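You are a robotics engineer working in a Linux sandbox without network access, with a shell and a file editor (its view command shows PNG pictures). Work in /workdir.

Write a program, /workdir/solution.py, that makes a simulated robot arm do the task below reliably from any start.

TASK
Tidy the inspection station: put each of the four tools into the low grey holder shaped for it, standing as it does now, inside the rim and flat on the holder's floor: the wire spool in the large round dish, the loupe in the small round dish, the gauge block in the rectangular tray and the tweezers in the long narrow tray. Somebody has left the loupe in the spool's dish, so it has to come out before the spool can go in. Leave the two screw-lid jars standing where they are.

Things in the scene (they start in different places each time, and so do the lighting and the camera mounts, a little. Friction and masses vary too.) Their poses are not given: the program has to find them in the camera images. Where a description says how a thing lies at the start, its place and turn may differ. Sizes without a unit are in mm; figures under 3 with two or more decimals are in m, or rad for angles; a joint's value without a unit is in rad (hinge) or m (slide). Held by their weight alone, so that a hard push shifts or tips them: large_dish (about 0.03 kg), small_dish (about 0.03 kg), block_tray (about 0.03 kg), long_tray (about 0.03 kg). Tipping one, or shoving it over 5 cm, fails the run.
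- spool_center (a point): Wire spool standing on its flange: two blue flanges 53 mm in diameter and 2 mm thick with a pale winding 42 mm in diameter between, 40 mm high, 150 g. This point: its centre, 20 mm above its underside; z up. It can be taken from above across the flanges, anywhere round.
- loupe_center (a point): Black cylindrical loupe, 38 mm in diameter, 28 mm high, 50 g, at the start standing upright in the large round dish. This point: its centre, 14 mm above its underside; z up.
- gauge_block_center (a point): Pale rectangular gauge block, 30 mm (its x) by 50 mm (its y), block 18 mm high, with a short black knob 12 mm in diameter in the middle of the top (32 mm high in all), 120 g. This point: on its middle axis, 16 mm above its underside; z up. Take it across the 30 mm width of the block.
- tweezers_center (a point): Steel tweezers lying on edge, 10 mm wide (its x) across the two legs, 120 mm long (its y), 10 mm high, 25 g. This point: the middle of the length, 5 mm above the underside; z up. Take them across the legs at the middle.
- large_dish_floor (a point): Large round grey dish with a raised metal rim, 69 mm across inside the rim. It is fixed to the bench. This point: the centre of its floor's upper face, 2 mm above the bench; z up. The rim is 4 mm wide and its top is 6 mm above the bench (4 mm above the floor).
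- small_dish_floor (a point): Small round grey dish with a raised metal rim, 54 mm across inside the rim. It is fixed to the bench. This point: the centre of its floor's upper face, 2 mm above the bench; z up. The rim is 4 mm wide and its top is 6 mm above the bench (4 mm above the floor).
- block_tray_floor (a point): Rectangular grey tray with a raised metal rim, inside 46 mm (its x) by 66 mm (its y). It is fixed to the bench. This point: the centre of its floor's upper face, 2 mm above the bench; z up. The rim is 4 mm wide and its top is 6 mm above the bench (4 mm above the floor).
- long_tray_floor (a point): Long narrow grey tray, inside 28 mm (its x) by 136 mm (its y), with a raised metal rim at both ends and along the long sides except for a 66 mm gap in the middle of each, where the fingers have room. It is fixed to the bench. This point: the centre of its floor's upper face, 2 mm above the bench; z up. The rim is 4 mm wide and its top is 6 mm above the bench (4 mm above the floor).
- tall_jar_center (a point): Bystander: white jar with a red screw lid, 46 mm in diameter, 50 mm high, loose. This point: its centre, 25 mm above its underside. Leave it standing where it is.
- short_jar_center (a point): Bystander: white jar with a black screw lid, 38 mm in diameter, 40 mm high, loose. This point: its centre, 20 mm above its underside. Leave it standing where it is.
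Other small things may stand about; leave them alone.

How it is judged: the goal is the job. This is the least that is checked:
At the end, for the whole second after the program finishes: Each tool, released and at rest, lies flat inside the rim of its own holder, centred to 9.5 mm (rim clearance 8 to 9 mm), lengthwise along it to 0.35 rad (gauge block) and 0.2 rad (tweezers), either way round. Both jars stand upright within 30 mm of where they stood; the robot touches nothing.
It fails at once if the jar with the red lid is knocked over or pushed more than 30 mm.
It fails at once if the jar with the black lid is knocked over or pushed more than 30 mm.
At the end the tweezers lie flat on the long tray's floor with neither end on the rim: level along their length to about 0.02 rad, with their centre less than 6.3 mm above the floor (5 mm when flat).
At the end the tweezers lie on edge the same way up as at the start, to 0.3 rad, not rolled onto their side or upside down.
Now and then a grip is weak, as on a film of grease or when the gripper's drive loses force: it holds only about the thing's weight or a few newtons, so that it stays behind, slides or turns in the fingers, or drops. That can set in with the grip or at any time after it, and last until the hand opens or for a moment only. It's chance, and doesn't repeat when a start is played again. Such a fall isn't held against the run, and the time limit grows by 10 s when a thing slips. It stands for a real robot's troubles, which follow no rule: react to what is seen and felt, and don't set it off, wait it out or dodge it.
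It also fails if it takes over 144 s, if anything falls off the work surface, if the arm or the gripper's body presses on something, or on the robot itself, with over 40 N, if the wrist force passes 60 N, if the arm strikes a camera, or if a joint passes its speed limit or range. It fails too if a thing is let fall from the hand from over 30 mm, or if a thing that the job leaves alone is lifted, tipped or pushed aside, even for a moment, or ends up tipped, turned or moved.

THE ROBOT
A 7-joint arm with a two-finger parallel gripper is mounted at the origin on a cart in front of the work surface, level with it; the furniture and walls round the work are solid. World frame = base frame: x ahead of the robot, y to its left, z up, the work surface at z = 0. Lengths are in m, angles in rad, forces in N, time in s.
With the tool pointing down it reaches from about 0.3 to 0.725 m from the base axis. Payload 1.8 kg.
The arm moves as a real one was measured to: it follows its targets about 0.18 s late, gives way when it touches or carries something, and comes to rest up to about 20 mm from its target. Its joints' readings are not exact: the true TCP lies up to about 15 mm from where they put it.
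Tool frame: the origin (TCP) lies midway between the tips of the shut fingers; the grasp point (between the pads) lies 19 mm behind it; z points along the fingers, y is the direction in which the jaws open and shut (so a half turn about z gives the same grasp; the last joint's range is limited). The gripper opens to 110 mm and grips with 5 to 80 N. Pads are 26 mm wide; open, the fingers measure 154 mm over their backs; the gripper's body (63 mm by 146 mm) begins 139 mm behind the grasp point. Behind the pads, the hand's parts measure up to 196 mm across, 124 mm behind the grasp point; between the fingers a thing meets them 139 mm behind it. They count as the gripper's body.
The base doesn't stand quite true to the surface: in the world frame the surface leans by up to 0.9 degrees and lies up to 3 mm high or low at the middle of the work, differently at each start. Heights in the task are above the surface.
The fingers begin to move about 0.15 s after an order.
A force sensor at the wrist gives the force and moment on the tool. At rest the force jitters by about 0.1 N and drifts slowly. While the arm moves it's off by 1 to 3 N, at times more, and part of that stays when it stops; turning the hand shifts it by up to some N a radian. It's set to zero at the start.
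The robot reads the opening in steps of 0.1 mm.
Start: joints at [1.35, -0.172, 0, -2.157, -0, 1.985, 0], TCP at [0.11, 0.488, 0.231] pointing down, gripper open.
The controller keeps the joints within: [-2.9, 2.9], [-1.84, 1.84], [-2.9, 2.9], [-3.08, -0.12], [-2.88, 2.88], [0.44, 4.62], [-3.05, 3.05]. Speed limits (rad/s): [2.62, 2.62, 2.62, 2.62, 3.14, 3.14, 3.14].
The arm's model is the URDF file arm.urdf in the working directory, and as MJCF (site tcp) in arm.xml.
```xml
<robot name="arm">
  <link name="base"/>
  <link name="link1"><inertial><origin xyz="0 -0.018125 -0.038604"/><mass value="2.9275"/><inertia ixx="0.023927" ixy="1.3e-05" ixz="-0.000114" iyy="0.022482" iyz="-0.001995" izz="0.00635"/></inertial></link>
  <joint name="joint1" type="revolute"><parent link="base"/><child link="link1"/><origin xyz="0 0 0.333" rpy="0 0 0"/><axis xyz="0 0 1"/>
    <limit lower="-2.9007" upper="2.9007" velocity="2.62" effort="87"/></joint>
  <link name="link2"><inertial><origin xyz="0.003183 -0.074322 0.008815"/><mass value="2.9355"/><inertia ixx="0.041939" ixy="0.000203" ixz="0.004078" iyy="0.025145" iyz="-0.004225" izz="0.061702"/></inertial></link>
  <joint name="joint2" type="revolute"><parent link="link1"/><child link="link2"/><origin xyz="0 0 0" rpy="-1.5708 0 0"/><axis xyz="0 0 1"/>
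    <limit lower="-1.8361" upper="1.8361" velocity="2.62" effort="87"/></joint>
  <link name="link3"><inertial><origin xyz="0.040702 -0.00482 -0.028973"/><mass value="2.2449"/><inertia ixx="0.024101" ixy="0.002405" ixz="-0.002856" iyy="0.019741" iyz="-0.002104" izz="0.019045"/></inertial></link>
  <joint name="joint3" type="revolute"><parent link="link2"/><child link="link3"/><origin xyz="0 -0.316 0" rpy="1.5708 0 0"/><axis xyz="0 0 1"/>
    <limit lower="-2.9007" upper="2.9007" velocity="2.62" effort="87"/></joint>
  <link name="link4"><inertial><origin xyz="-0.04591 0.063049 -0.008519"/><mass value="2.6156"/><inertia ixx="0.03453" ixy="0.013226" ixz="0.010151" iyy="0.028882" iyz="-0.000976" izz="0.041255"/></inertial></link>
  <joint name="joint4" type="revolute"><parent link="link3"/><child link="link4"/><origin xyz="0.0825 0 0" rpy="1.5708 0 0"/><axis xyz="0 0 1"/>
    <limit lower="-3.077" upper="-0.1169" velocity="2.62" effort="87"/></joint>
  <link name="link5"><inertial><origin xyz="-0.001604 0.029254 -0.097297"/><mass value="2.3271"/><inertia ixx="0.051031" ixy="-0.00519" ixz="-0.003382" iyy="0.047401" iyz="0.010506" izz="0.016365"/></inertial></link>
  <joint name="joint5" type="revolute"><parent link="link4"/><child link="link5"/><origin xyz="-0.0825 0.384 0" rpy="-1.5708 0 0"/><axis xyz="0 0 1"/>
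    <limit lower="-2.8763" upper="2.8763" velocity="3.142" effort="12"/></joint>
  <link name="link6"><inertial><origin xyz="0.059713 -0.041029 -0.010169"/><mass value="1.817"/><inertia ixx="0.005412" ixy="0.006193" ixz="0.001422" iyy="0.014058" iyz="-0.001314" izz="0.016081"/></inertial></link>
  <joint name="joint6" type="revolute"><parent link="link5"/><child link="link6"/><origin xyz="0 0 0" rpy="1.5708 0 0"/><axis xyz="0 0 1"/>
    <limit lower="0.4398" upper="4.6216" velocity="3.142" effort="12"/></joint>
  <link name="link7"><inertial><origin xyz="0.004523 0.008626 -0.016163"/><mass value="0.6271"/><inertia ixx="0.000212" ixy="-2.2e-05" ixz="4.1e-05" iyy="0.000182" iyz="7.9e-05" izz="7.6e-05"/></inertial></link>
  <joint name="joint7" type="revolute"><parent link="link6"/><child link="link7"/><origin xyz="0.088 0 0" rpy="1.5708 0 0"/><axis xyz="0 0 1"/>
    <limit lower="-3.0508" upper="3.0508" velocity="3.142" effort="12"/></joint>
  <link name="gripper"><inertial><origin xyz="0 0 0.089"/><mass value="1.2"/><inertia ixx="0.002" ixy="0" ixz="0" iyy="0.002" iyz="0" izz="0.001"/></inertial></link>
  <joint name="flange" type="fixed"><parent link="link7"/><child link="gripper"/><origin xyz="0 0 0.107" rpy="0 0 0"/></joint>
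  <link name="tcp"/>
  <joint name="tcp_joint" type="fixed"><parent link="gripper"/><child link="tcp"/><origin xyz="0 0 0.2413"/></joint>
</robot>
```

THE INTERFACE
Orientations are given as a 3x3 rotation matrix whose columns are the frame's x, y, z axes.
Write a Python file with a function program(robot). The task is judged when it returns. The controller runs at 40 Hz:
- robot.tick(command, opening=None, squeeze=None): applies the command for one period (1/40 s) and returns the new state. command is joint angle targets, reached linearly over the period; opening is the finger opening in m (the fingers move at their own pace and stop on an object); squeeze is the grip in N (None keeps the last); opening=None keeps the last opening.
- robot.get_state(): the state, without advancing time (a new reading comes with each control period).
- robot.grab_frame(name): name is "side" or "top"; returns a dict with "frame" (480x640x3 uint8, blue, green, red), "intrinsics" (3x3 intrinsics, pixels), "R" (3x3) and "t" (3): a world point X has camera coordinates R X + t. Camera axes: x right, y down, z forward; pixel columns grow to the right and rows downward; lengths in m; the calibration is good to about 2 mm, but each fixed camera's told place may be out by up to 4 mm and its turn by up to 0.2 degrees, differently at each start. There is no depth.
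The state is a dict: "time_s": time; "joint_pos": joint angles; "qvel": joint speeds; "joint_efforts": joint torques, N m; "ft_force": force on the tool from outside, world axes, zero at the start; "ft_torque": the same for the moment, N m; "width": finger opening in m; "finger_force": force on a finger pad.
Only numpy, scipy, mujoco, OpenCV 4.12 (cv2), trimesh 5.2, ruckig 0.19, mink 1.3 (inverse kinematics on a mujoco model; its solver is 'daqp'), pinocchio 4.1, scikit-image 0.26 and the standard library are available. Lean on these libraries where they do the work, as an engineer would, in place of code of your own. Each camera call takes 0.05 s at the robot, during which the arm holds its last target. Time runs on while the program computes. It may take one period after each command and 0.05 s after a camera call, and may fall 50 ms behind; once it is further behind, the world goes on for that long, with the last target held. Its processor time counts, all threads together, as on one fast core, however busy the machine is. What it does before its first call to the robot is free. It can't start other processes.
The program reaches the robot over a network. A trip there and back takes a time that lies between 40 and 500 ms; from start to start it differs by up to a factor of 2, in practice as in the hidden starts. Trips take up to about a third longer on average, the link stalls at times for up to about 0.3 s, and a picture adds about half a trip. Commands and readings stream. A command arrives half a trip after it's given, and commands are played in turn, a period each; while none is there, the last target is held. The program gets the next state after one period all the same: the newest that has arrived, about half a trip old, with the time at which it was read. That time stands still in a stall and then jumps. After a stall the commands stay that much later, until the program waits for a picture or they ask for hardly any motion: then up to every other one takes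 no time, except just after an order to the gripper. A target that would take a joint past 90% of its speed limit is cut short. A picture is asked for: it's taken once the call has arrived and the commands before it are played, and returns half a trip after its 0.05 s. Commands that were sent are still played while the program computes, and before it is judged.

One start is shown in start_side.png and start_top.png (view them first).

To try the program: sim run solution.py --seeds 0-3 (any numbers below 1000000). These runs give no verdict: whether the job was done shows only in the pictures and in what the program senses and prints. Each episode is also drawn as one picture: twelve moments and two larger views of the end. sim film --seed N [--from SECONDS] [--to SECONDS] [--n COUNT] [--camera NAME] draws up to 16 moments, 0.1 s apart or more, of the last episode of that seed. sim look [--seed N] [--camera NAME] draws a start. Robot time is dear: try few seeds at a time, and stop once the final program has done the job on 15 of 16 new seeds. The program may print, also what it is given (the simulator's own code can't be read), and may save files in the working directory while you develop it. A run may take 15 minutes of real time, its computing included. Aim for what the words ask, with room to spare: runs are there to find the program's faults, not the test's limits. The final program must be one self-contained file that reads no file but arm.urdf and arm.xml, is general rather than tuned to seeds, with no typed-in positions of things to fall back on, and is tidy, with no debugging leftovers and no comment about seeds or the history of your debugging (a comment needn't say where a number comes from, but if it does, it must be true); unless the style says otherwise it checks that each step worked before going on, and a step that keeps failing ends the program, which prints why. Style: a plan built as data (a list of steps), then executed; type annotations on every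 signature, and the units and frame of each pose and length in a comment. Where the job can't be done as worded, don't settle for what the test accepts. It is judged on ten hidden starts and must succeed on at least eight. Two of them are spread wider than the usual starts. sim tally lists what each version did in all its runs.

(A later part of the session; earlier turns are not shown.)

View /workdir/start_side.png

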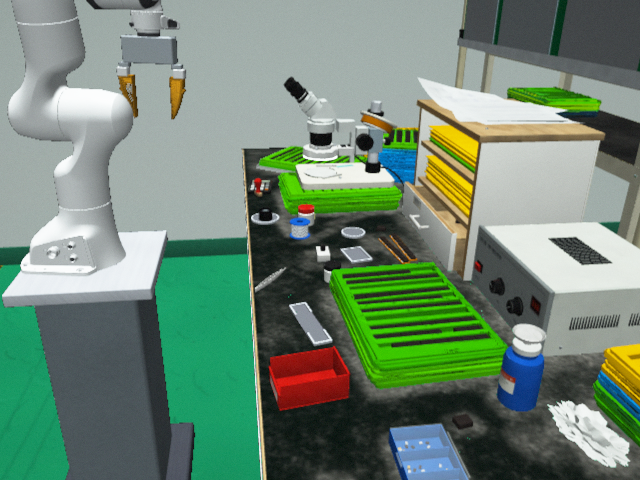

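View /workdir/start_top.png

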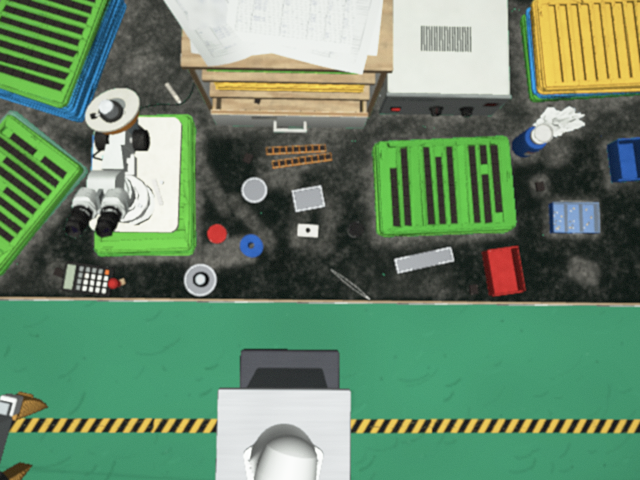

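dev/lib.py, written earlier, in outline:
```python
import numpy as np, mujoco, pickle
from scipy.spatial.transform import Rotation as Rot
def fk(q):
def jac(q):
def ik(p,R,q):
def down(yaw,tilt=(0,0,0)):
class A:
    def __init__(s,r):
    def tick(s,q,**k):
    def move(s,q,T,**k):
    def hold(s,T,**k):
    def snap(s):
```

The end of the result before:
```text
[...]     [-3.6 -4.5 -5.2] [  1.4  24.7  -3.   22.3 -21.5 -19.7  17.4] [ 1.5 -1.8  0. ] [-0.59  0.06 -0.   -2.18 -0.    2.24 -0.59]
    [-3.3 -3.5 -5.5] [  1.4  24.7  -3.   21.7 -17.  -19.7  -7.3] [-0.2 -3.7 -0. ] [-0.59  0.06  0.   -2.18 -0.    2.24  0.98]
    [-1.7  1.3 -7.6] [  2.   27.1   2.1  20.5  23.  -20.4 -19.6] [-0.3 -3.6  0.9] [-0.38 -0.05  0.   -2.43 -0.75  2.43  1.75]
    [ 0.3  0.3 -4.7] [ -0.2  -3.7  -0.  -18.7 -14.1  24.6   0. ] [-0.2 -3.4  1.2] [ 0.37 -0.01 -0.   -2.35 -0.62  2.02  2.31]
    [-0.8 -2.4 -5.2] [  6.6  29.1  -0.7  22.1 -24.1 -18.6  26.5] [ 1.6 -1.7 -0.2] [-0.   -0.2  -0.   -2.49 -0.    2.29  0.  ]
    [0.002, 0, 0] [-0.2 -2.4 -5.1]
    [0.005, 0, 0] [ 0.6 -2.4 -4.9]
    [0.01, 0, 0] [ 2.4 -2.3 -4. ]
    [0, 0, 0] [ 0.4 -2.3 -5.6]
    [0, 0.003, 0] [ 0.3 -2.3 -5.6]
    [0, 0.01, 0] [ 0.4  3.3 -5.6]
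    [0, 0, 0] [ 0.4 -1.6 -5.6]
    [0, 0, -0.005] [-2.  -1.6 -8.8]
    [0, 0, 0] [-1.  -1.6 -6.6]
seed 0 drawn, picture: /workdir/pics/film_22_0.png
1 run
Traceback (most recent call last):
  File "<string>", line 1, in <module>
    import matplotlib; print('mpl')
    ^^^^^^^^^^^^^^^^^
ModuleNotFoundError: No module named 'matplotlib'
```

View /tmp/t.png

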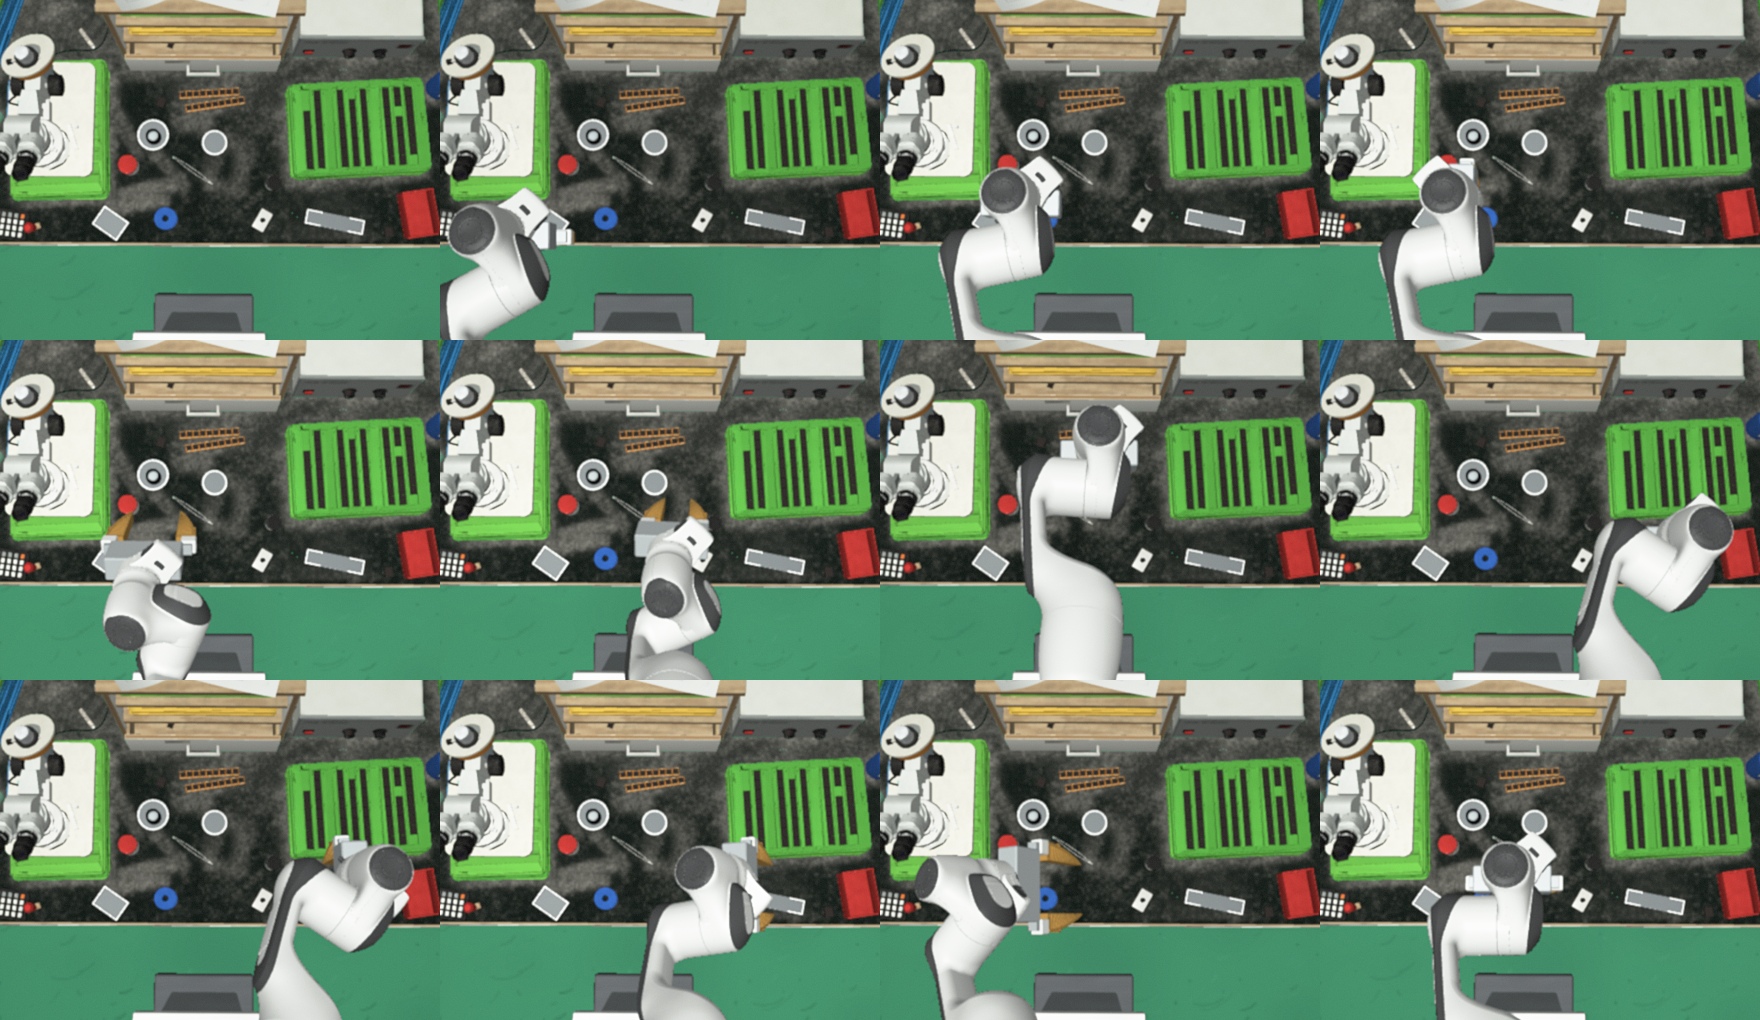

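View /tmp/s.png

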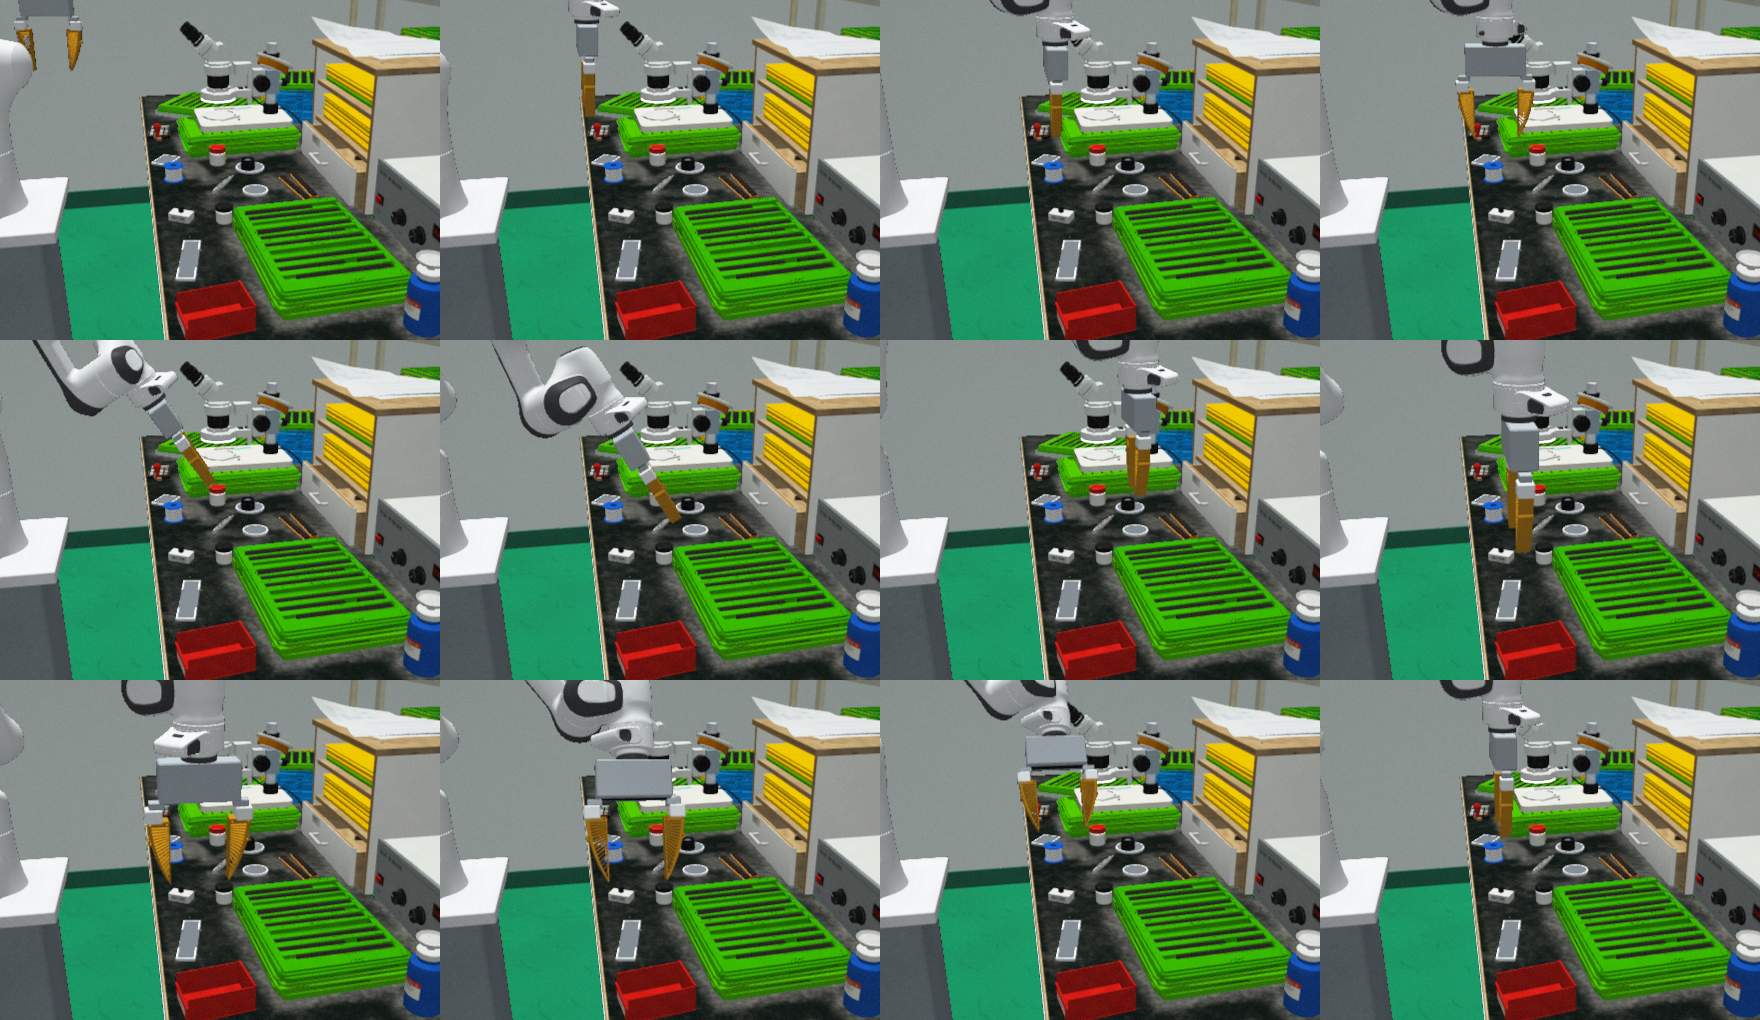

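```bash
cd /workdir; cat > dev/id.py <<'E'
import sys; sys.path.insert(0,'dev')
from lib import *
np.set_printoptions(precision=2,suppress=True,linewidth=200)
log,pics=pickle.load(open('dev/e1.pkl','rb'))
C=np.array([l[0] for l in log]); T=np.array([l[1]['time_s'] for l in log]); Q=np.array([l[1]['joint_pos'] for l in log]); V=np.array([l[1]['qvel'] for l in log]); E=np.array([l[1]['joint_efforts'] for l in log])
def grav(q):
    D.qpos[:]=q; D.qvel[:]=0; mujoco.mj_forward(M,D); return D.qfrc_bias.copy()
G=np.array([grav(q) for q in Q])
for i in list(range(0,130,3)): print(i,round(T[i],3),(C[i]-Q[i])*1e3,V[i],E[i]-G[i],log[i][1]['ft_force'],log[i][1]['width'])
Kq=np.diag([40,30,50,25,35,25,10.]);Kx=np.diag([750,750,750,15,15,15.])
for a,b,s,c in pics:
    q=s['joint_pos']; J=jac(q); p,R=fk(q); Jf=J.copy(); Jf[:3]+=np.cross(J[3:].T,-R[:,2]*.2413).T
    print((c-q)*1e3,s['joint_efforts']-grav(q),(Kq+Jf.T@Kx@Jf)@(c-q),(Kq+J.T@Kx@J)@(c-q))
import cv2
ims=[]
for k,i in [(1,0),(1,3),(1,7),(1,8),(1,9),(1,11),(0,4),(0,5),(0,10),(1,2)]:
    f=pics[i][k]; p,R=fk(pics[i][2]['joint_pos']); w=pics[i][2]['width']
    def pr(X): u=f['intrinsics']@(f['R']@X+f['t']); return u[:2]/u[2]
    c=pr(p-R[:,2]*.07).astype(int); im=cv2.resize(cv2.getRectSubPix(f['frame'],(111,111),(float(c[0]),float(c[1]))),None,fx=4,fy=4,interpolation=cv2.INTER_CUBIC)
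    for sx in (-1,1):
      for sy in (-1,1):
        u=(pr(p+R@[sx*.013,sy*w/2,0])-c+55.5)*4-.5; cv2.circle(im,tuple(u.round().astype(int)),2,(255,0,255),-1)
    ims.append(im)
ims+=[ims[0]*0]*2
cv2.imwrite('/tmp/s.png',np.vstack([np.hstack(ims[i:i+4]) for i in range(0,12,4)]))
E
python dev/id.py
```

View /tmp/s.png

```text
0 0.408 [-0.06 -0.04  0.03 -0.   -0.02 -0.05  0.07] [-0. -0.  0.  0. -0.  0. -0.] [-0.06 -0.82 -0.07  0.31 -0.03  0.05  0.01] [-0.1  -0.06 -0.02] 0.11055000000000001
3 0.483 [-4.22 -0.61  0.06 -1.57  0.04  0.88  2.68] [-0.  0.  0. -0. -0. -0.  0.] [-0.07 -0.66 -0.09  0.41  0.08  0.04  0.06] [ 0.01 -0.1  -0.14] 0.11055000000000001
6 0.533 [-20.34  -3.02   0.02  -7.64  -0.02   4.7   12.94] [ 0.  0. -0.  0.  0.  0. -0.] [-0.06 -0.75 -0.07  0.39  0.05  0.01 -0.02] [-0.07  0.05 -0.01] 0.11055000000000001
9 0.633 [-53.25  -8.01   0.09 -19.74   0.    12.39  33.91] [-0.    0.   -0.   -0.01 -0.   -0.    0.  ] [-0.31 -0.45 -0.25  0.05 -0.05 -0.1   0.06] [-0.07  0.07 -0.01] 0.11055000000000001
12 0.708 [-104.18  -15.96    0.06  -38.29   -0.     24.32   66.56] [-0.02  0.    0.   -0.01 -0.    0.    0.  ] [-1.3  -0.63 -1.08  0.03  0.1  -0.02  0.25] [-0.83  0.13  0.12] 0.11011
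15 0.767 [-170.13  -26.3     0.05  -62.86   -0.02   40.28  108.66] [-0.08 -0.   -0.   -0.03  0.   -0.    0.07] [-2.51 -0.64 -2.02 -0.01 -0.06  0.1   0.45] [-1.91  0.43  0.5 ] 0.11
18 0.842 [-241.53  -38.46    0.02  -90.96   -0.     59.61  150.66] [-0.23 -0.   -0.   -0.05 -0.    0.    0.21] [-4.09 -0.77 -3.4  -0.37 -0.21  0.38  0.39] [-2.4   0.45  0.36] 0.11
21 0.933 [-302.48  -52.06    0.36 -118.88   -0.01   80.96  188.53] [-0.44 -0.   -0.   -0.09  0.    0.02  0.23] [-3.28 -1.36 -2.86 -0.29 -0.2   0.82  0.34] [-2.01  0.41 -0.56] 0.11
24 0.992 [-368.91  -66.23    0.63 -148.61    0.01  100.44  231.53] [-0.59  0.   -0.01 -0.13  0.    0.09  0.38] [-4.44 -1.53 -3.87 -0.63 -0.34  0.63  0.33] [-2.58  1.44  0.12] 0.11
27 1.083 [-395.37  -80.      1.28 -167.74    0.    109.07  248.15] [-0.89 -0.   -0.01 -0.22  0.    0.2   0.53] [-4.73 -2.38 -4.24 -0.98 -0.47  0.6   0.22] [-2.35  3.07  1.  ] 0.11
30 1.15 [-415.8   -91.92    2.26 -182.91    0.03  114.15  264.77] [-1.09 -0.02 -0.02 -0.29 -0.    0.25  0.6 ] [-3.86 -3.02 -3.59 -0.99 -0.49  0.42  0.27] [-0.63  2.39  0.39] 0.11
33 1.225 [-401.64 -100.26    4.89 -186.2    -0.    110.92  264.83] [-1.25 -0.05 -0.05 -0.36  0.    0.29  0.63] [-2.28 -3.67 -2.15 -0.88 -0.4   0.43  0.22] [0.66 2.38 0.03] 0.11
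36 1.3 [-362.34 -104.18    8.98 -179.43   -0.02  102.09  252.9 ] [-1.32 -0.08 -0.06 -0.4   0.    0.3   0.64] [-0.29 -4.05 -0.35 -0.7  -0.24  0.45  0.2 ] [ 0.5   1.08 -0.41] 0.11
39 1.375 [-302.55 -103.11   13.68 -163.38   -0.05   89.12  229.63] [-1.3  -0.11 -0.06 -0.42  0.    0.29  0.62] [ 1.67 -4.26  1.52 -0.42 -0.23  0.36  0.18] [ 3.07  1.52 -1.36] 0.11
42 1.458 [-220.02  -95.89   18.13 -136.42   -0.03   71.46  192.24] [-1.18 -0.14 -0.05 -0.42  0.    0.25  0.58] [ 3.34 -4.13  3.07 -0.16 -0.12  0.5   0.19] [ 3.94 -1.95 -1.21] 0.11
45 1.525 [-154.26  -86.76   20.4  -111.86    0.01   57.52  159.48] [-1.01 -0.16 -0.02 -0.4   0.    0.22  0.53] [ 4.13 -3.91  3.71  0.26  0.01  0.65  0.24] [ 3.34 -2.19 -0.31] 0.11
48 1.6 [-87.62 -74.12  21.16 -83.81  -0.01  43.33 122.71] [-0.77 -0.17 -0.   -0.35  0.    0.16  0.45] [ 4.4  -3.44  4.02  0.63  0.06  0.69  0.24] [ 3.59 -3.12 -0.22] 0.11
51 1.658 [-48.83 -63.91  21.17 -64.77   0.01  34.89  98.34] [-0.56 -0.17 -0.   -0.3   0.    0.12  0.38] [ 4.26 -3.07  3.84  0.94  0.05  0.79  0.24] [ 3.37 -4.31 -0.13] 0.11
54 1.733 [-17.2  -51.87  21.14 -45.36  -0.    27.35  73.29] [-0.29 -0.15  0.   -0.22  0.    0.08  0.29] [ 3.39 -2.72  3.66  1.09  0.15  0.88  0.28] [ 3.   -3.7  -0.68] 0.11
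57 1.817 [ -3.19 -40.98  21.18 -31.21   0.01  22.85  52.87] [-0.06 -0.11  0.   -0.12 -0.    0.03  0.21] [ 1.91 -2.35  2.85  0.84  0.09  0.86  0.29] [ 1.92 -3.34 -0.8 ] 0.11
60 1.9 [ -2.28 -33.49  19.83 -23.94  -0.02  21.1   37.54] [ 0.   -0.07  0.05 -0.06 -0.    0.01  0.16] [ 0.79 -2.15  1.55  0.53  0.1   0.78  0.32] [ 1.6  -2.14 -0.27] 0.11
63 1.967 [ -2.32 -29.8   16.26 -21.38  -0.01  20.65  28.77] [-0.   -0.04  0.06 -0.02  0.    0.    0.11] [ 0.3  -2.09  0.81  0.21  0.08  0.8   0.31] [ 1.6  -1.87 -0.22] 0.11
66 2.058 [ -2.3  -27.41  11.85 -20.37  -0.03  20.5   21.39] [ 0.   -0.01  0.04 -0.    0.    0.    0.06] [ 0.09 -2.08  0.54  0.07  0.14  0.82  0.32] [ 1.41 -1.49 -0.14] 0.11
69 2.117 [ -2.28 -26.92  10.38 -20.32  -0.02  20.4   19.01] [ 0.   -0.    0.02  0.    0.    0.    0.03] [-0.02 -2.16  0.51  0.04  0.09  0.72  0.31] [ 1.27 -1.55 -0.05] 0.11
72 2.208 [ -2.31 -26.89   9.82 -20.28   0.01  20.09  17.52] [ 0.    0.   -0.   -0.    0.    0.    0.01] [ 0.12 -2.25  0.7   0.11  0.13  0.77  0.36] [ 1.34 -1.68 -0.3 ] 0.11
75 2.275 [ -2.3  -26.85   9.75 -20.19   0.02  19.97  17.26] [-0.  0. -0. -0.  0.  0.  0.] [ 0.17 -2.17  0.67  0.17  0.08  0.73  0.37] [ 1.48 -1.56 -0.3 ] 0.11
78 2.35 [ -2.31 -26.91   9.78 -20.18  -0.    19.91  17.09] [-0.  0. -0.  0.  0.  0.  0.] [ 0.11 -2.25  0.71  0.1   0.12  0.66  0.31] [ 1.48 -1.74 -0.24] 0.11
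81 2.433 [ -2.32 -26.92   9.8  -20.14  -0.05  19.89  16.99] [-0.  0.  0.  0.  0.  0.  0.] [ 0.14 -2.22  0.64  0.09  0.03  0.67  0.32] [ 1.5  -1.76 -0.33] 0.11
84 2.483 [ -2.34 -26.89   9.8  -20.14   0.    19.86  16.89] [-0. -0.  0. -0. -0. -0. -0.] [ 0.19 -2.13  0.61  0.06  0.12  0.81  0.32] [ 1.43 -1.69 -0.3 ] 0.11
87 2.575 [ -2.34 -26.88   9.8  -20.12  -0.02  19.94  16.89] [-0.  0.  0. -0. -0. -0.  0.] [ 0.13 -2.23  0.67  0.02  0.05  0.79  0.33] [ 1.53 -1.77 -0.32] 0.11
90 3.1 [ -2.96 -26.64   9.76 -20.13  -0.04  20.2   16.23] [ 0. -0. -0. -0. -0.  0.  0.] [ 0.15 -2.21  0.64  0.06  0.02  0.68  0.26] [ 1.55 -1.63 -0.31] 0.11
93 3.158 [ -7.23 -24.88   9.79 -19.88  -0.02  21.66  12.  ] [-0.  0.  0. -0. -0.  0.  0.] [ 0.18 -2.22  0.74  0.12  0.05  0.73  0.37] [ 1.5  -1.71 -0.42] 0.11
96 3.25 [-17.22 -20.83   9.76 -19.44  -0.01  25.26   1.95] [ 0. -0.  0.  0. -0.  0. -0.] [ 0.17 -2.21  0.7   0.07  0.06  0.81  0.38] [ 1.56 -1.74 -0.27] 0.11
99 3.325 [-33.97 -13.98   9.82 -18.61  -0.03  31.16 -14.78] [-0. -0. -0. -0.  0.  0. -0.] [-0.13 -2.09  0.56  0.    0.07  0.79  0.37] [ 1.57 -1.76 -0.33] 0.10318000000000001
102 3.392 [-57.41  -4.5    9.77 -17.28  -0.04  38.99 -38.23] [-0.   -0.    0.   -0.01 -0.    0.02 -0.  ] [-0.91 -1.88  0.06  0.01  0.1   0.77  0.32] [ 1.47 -1.72 -0.13] 0.08085
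105 3.467 [-85.5    7.39   9.78 -15.08   0.01  47.62 -67.35] [-0.03 -0.    0.   -0.01 -0.    0.03  0.  ] [-1.61 -1.55 -0.49  0.01 -0.02  0.85  0.02] [ 1.09 -1.09 -0.15] 0.05093
108 3.542 [-113.92   21.      9.77  -12.01   -0.01   56.43 -100.65] [-0.1   0.    0.   -0.02  0.    0.05  0.  ] [-2.05 -1.   -0.7  -0.02 -0.25  0.79 -0.34] [ 1.22 -1.01 -0.53] 0.01969
111 3.625 [-136.78   35.4     9.82   -7.47   -0.01   63.54 -130.64] [-0.21  0.   -0.   -0.04  0.    0.08 -0.15] [-2.46 -0.2  -1.22 -0.11 -0.29  0.81 -0.46] [ 0.59 -0.82 -0.52] 0.0034100000000000003
114 3.7 [-152.4    48.37    9.77   -2.78   -0.     68.79 -149.51] [-0.32  0.04 -0.   -0.04 -0.    0.11 -0.29] [-2.37  0.36 -1.26 -0.11 -0.29  0.78 -0.34] [ 0.77 -0.97  0.4 ] 0.00066
117 3.775 [-157.9    57.04    9.81    0.97   -0.04   70.98 -157.19] [-0.42  0.09 -0.   -0.02 -0.    0.15 -0.39] [-2.01  0.44 -1.09 -0.16 -0.32  0.71 -0.33] [ 1.1  -1.24  0.61] 0.00044
120 3.85 [-153.24   59.94    9.81    3.28   -0.01   69.66 -154.15] [-0.48  0.15 -0.   -0.    0.    0.17 -0.46] [-1.48  0.29 -0.76 -0.22 -0.21  0.76 -0.41] [ 1.83 -1.32  0.38] 0.00044
123 3.917 [-143.76   58.58    9.79    4.45   -0.     66.26 -145.91] [-0.5   0.18 -0.    0.   -0.    0.19 -0.48] [-1.05  0.04 -0.45  0.03 -0.21  0.76 -0.29] [ 1.83 -1.37 -0.42] 0.00044
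126 3.992 [-122.74   51.3     9.76    5.28   -0.02   57.94 -126.24] [-0.5   0.2  -0.    0.    0.    0.19 -0.48] [-0.47 -0.4  -0.    0.24 -0.13  0.69 -0.28] [ 1.61 -1.18  0.48] 0.00044
129 4.075 [-93.05  39.19   9.79   5.71  -0.03  46.21 -97.74] [-0.45  0.19 -0.   -0.    0.    0.18 -0.44] [ 0.09 -0.83  0.42  0.74 -0.19  0.68 -0.37] [ 2.3  -2.56  0.34] 0.00044
[ 0.01 -0.01  0.04 -0.01 -0.   -0.04  0.06] [-0.07 -0.85 -0.16  0.34  0.03  0.01  0.04] [ 0.01  0.    0.01 -0.    0.   -0.    0.  ] [ 0.01  0.    0.01 -0.01  0.01 -0.01  0.  ]
[ -2.29 -26.93   9.79 -20.14  -0.03  19.9   16.91] [ 0.2  -2.25  0.68  0.07  0.18  0.77  0.34] [ 0.87 -2.99  1.48  0.5   0.15  0.8   0.31] [ 0.66 -2.9   1.14  1.98  0.55  1.58  0.31]
[ -7.92  -0.3    9.7    5.96  -0.03  11.63 -12.66] [-0.2  -1.03  0.56  1.33 -0.11  0.68 -0.37] [ 0.17 -1.49  0.97  2.29 -0.14  1.05 -0.34] [ 0.03 -2.71  0.82  4.56 -0.1   2.71 -0.34]
[ -7.84  -0.27   9.71   5.97   0.01  11.15 -12.49] [-0.2  -0.94  0.54  1.32 -0.13  0.71 -0.39] [ 0.18 -1.47  0.99  2.26 -0.14  1.02 -0.34] [ 0.05 -2.66  0.84  4.47 -0.09  2.65 -0.34]
[-19.01 -30.28   9.71 -15.17 -22.94  20.52  22.72] [-0.88 -2.39  0.26  0.3  -0.74  1.1   0.37] [-0.7  -3.29  0.44  0.51 -0.72  1.28  0.34] [ 0.09 -5.14  1.14  3.48 -0.5   2.27  0.34]
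[ -5.86   3.5    9.72   5.94  25.54  21.54 -26.11] [-0.1  -0.97  0.66  1.55  0.91  1.16 -0.37] [ 0.22 -1.6   0.95  2.46  1.04  1.37 -0.32] [ 1.67 -4.34  2.43  5.89  1.17  3.77 -0.32]
[ -4.85   7.22   0.72  26.24  23.59 -30.93 -24.3 ] [-0.86 -0.79 -0.47  1.6   1.03 -0.63 -0.36] [-0.94 -1.67 -0.6   2.73  0.95 -0.36 -0.33] [ 1.18 -1.8   1.55  2.25  1.47 -0.46 -0.33]
[ -1.36 -24.67   3.03 -22.29  21.52  19.72 -17.42] [ 0.1  -2.18  0.38  0.11  0.9   0.73 -0.21] [ 0.7  -3.36  0.92  0.52  0.94  0.79 -0.26] [ 2.42 -3.27  2.72  1.66  1.87  1.3  -0.26]
[ -1.42 -24.71   2.99 -21.73  17.03  19.7    7.31] [-0.25 -2.21  0.04  0.26  0.93  0.79  0.26] [ 0.28 -3.48  0.5   0.67  0.94  0.82  0.32] [ 1.65 -3.45  1.93  1.9   1.7   1.4   0.32]
[ -1.97 -27.06  -2.06 -20.51 -23.03  20.37  19.57] [-0.3  -2.37 -0.34  0.27 -0.89  0.87  0.37] [-0.1  -3.52 -0.13  0.7  -0.89  0.87  0.33] [-0.11 -4.65 -0.12  3.41 -1.53  1.46  0.33]
[  0.18   3.66   0.01  18.73  14.07 -24.55  -0.02] [-0.66 -0.67 -0.71  1.33  0.55 -0.72  0.24] [-0.61 -1.41 -0.62  2.47  0.53 -0.49  0.21] [-0.44 -1.24 -0.43  1.46  0.28 -1.12  0.21]
[ -6.61 -29.1    0.74 -22.08  24.05  18.63 -26.48] [-0.8  -2.27 -0.62  0.03  1.    0.72 -0.27] [-0.88 -3.19 -0.62  0.35  0.97  0.75 -0.34] [ 0.66 -3.11  0.83  1.77  1.38  1.37 -0.34]
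```

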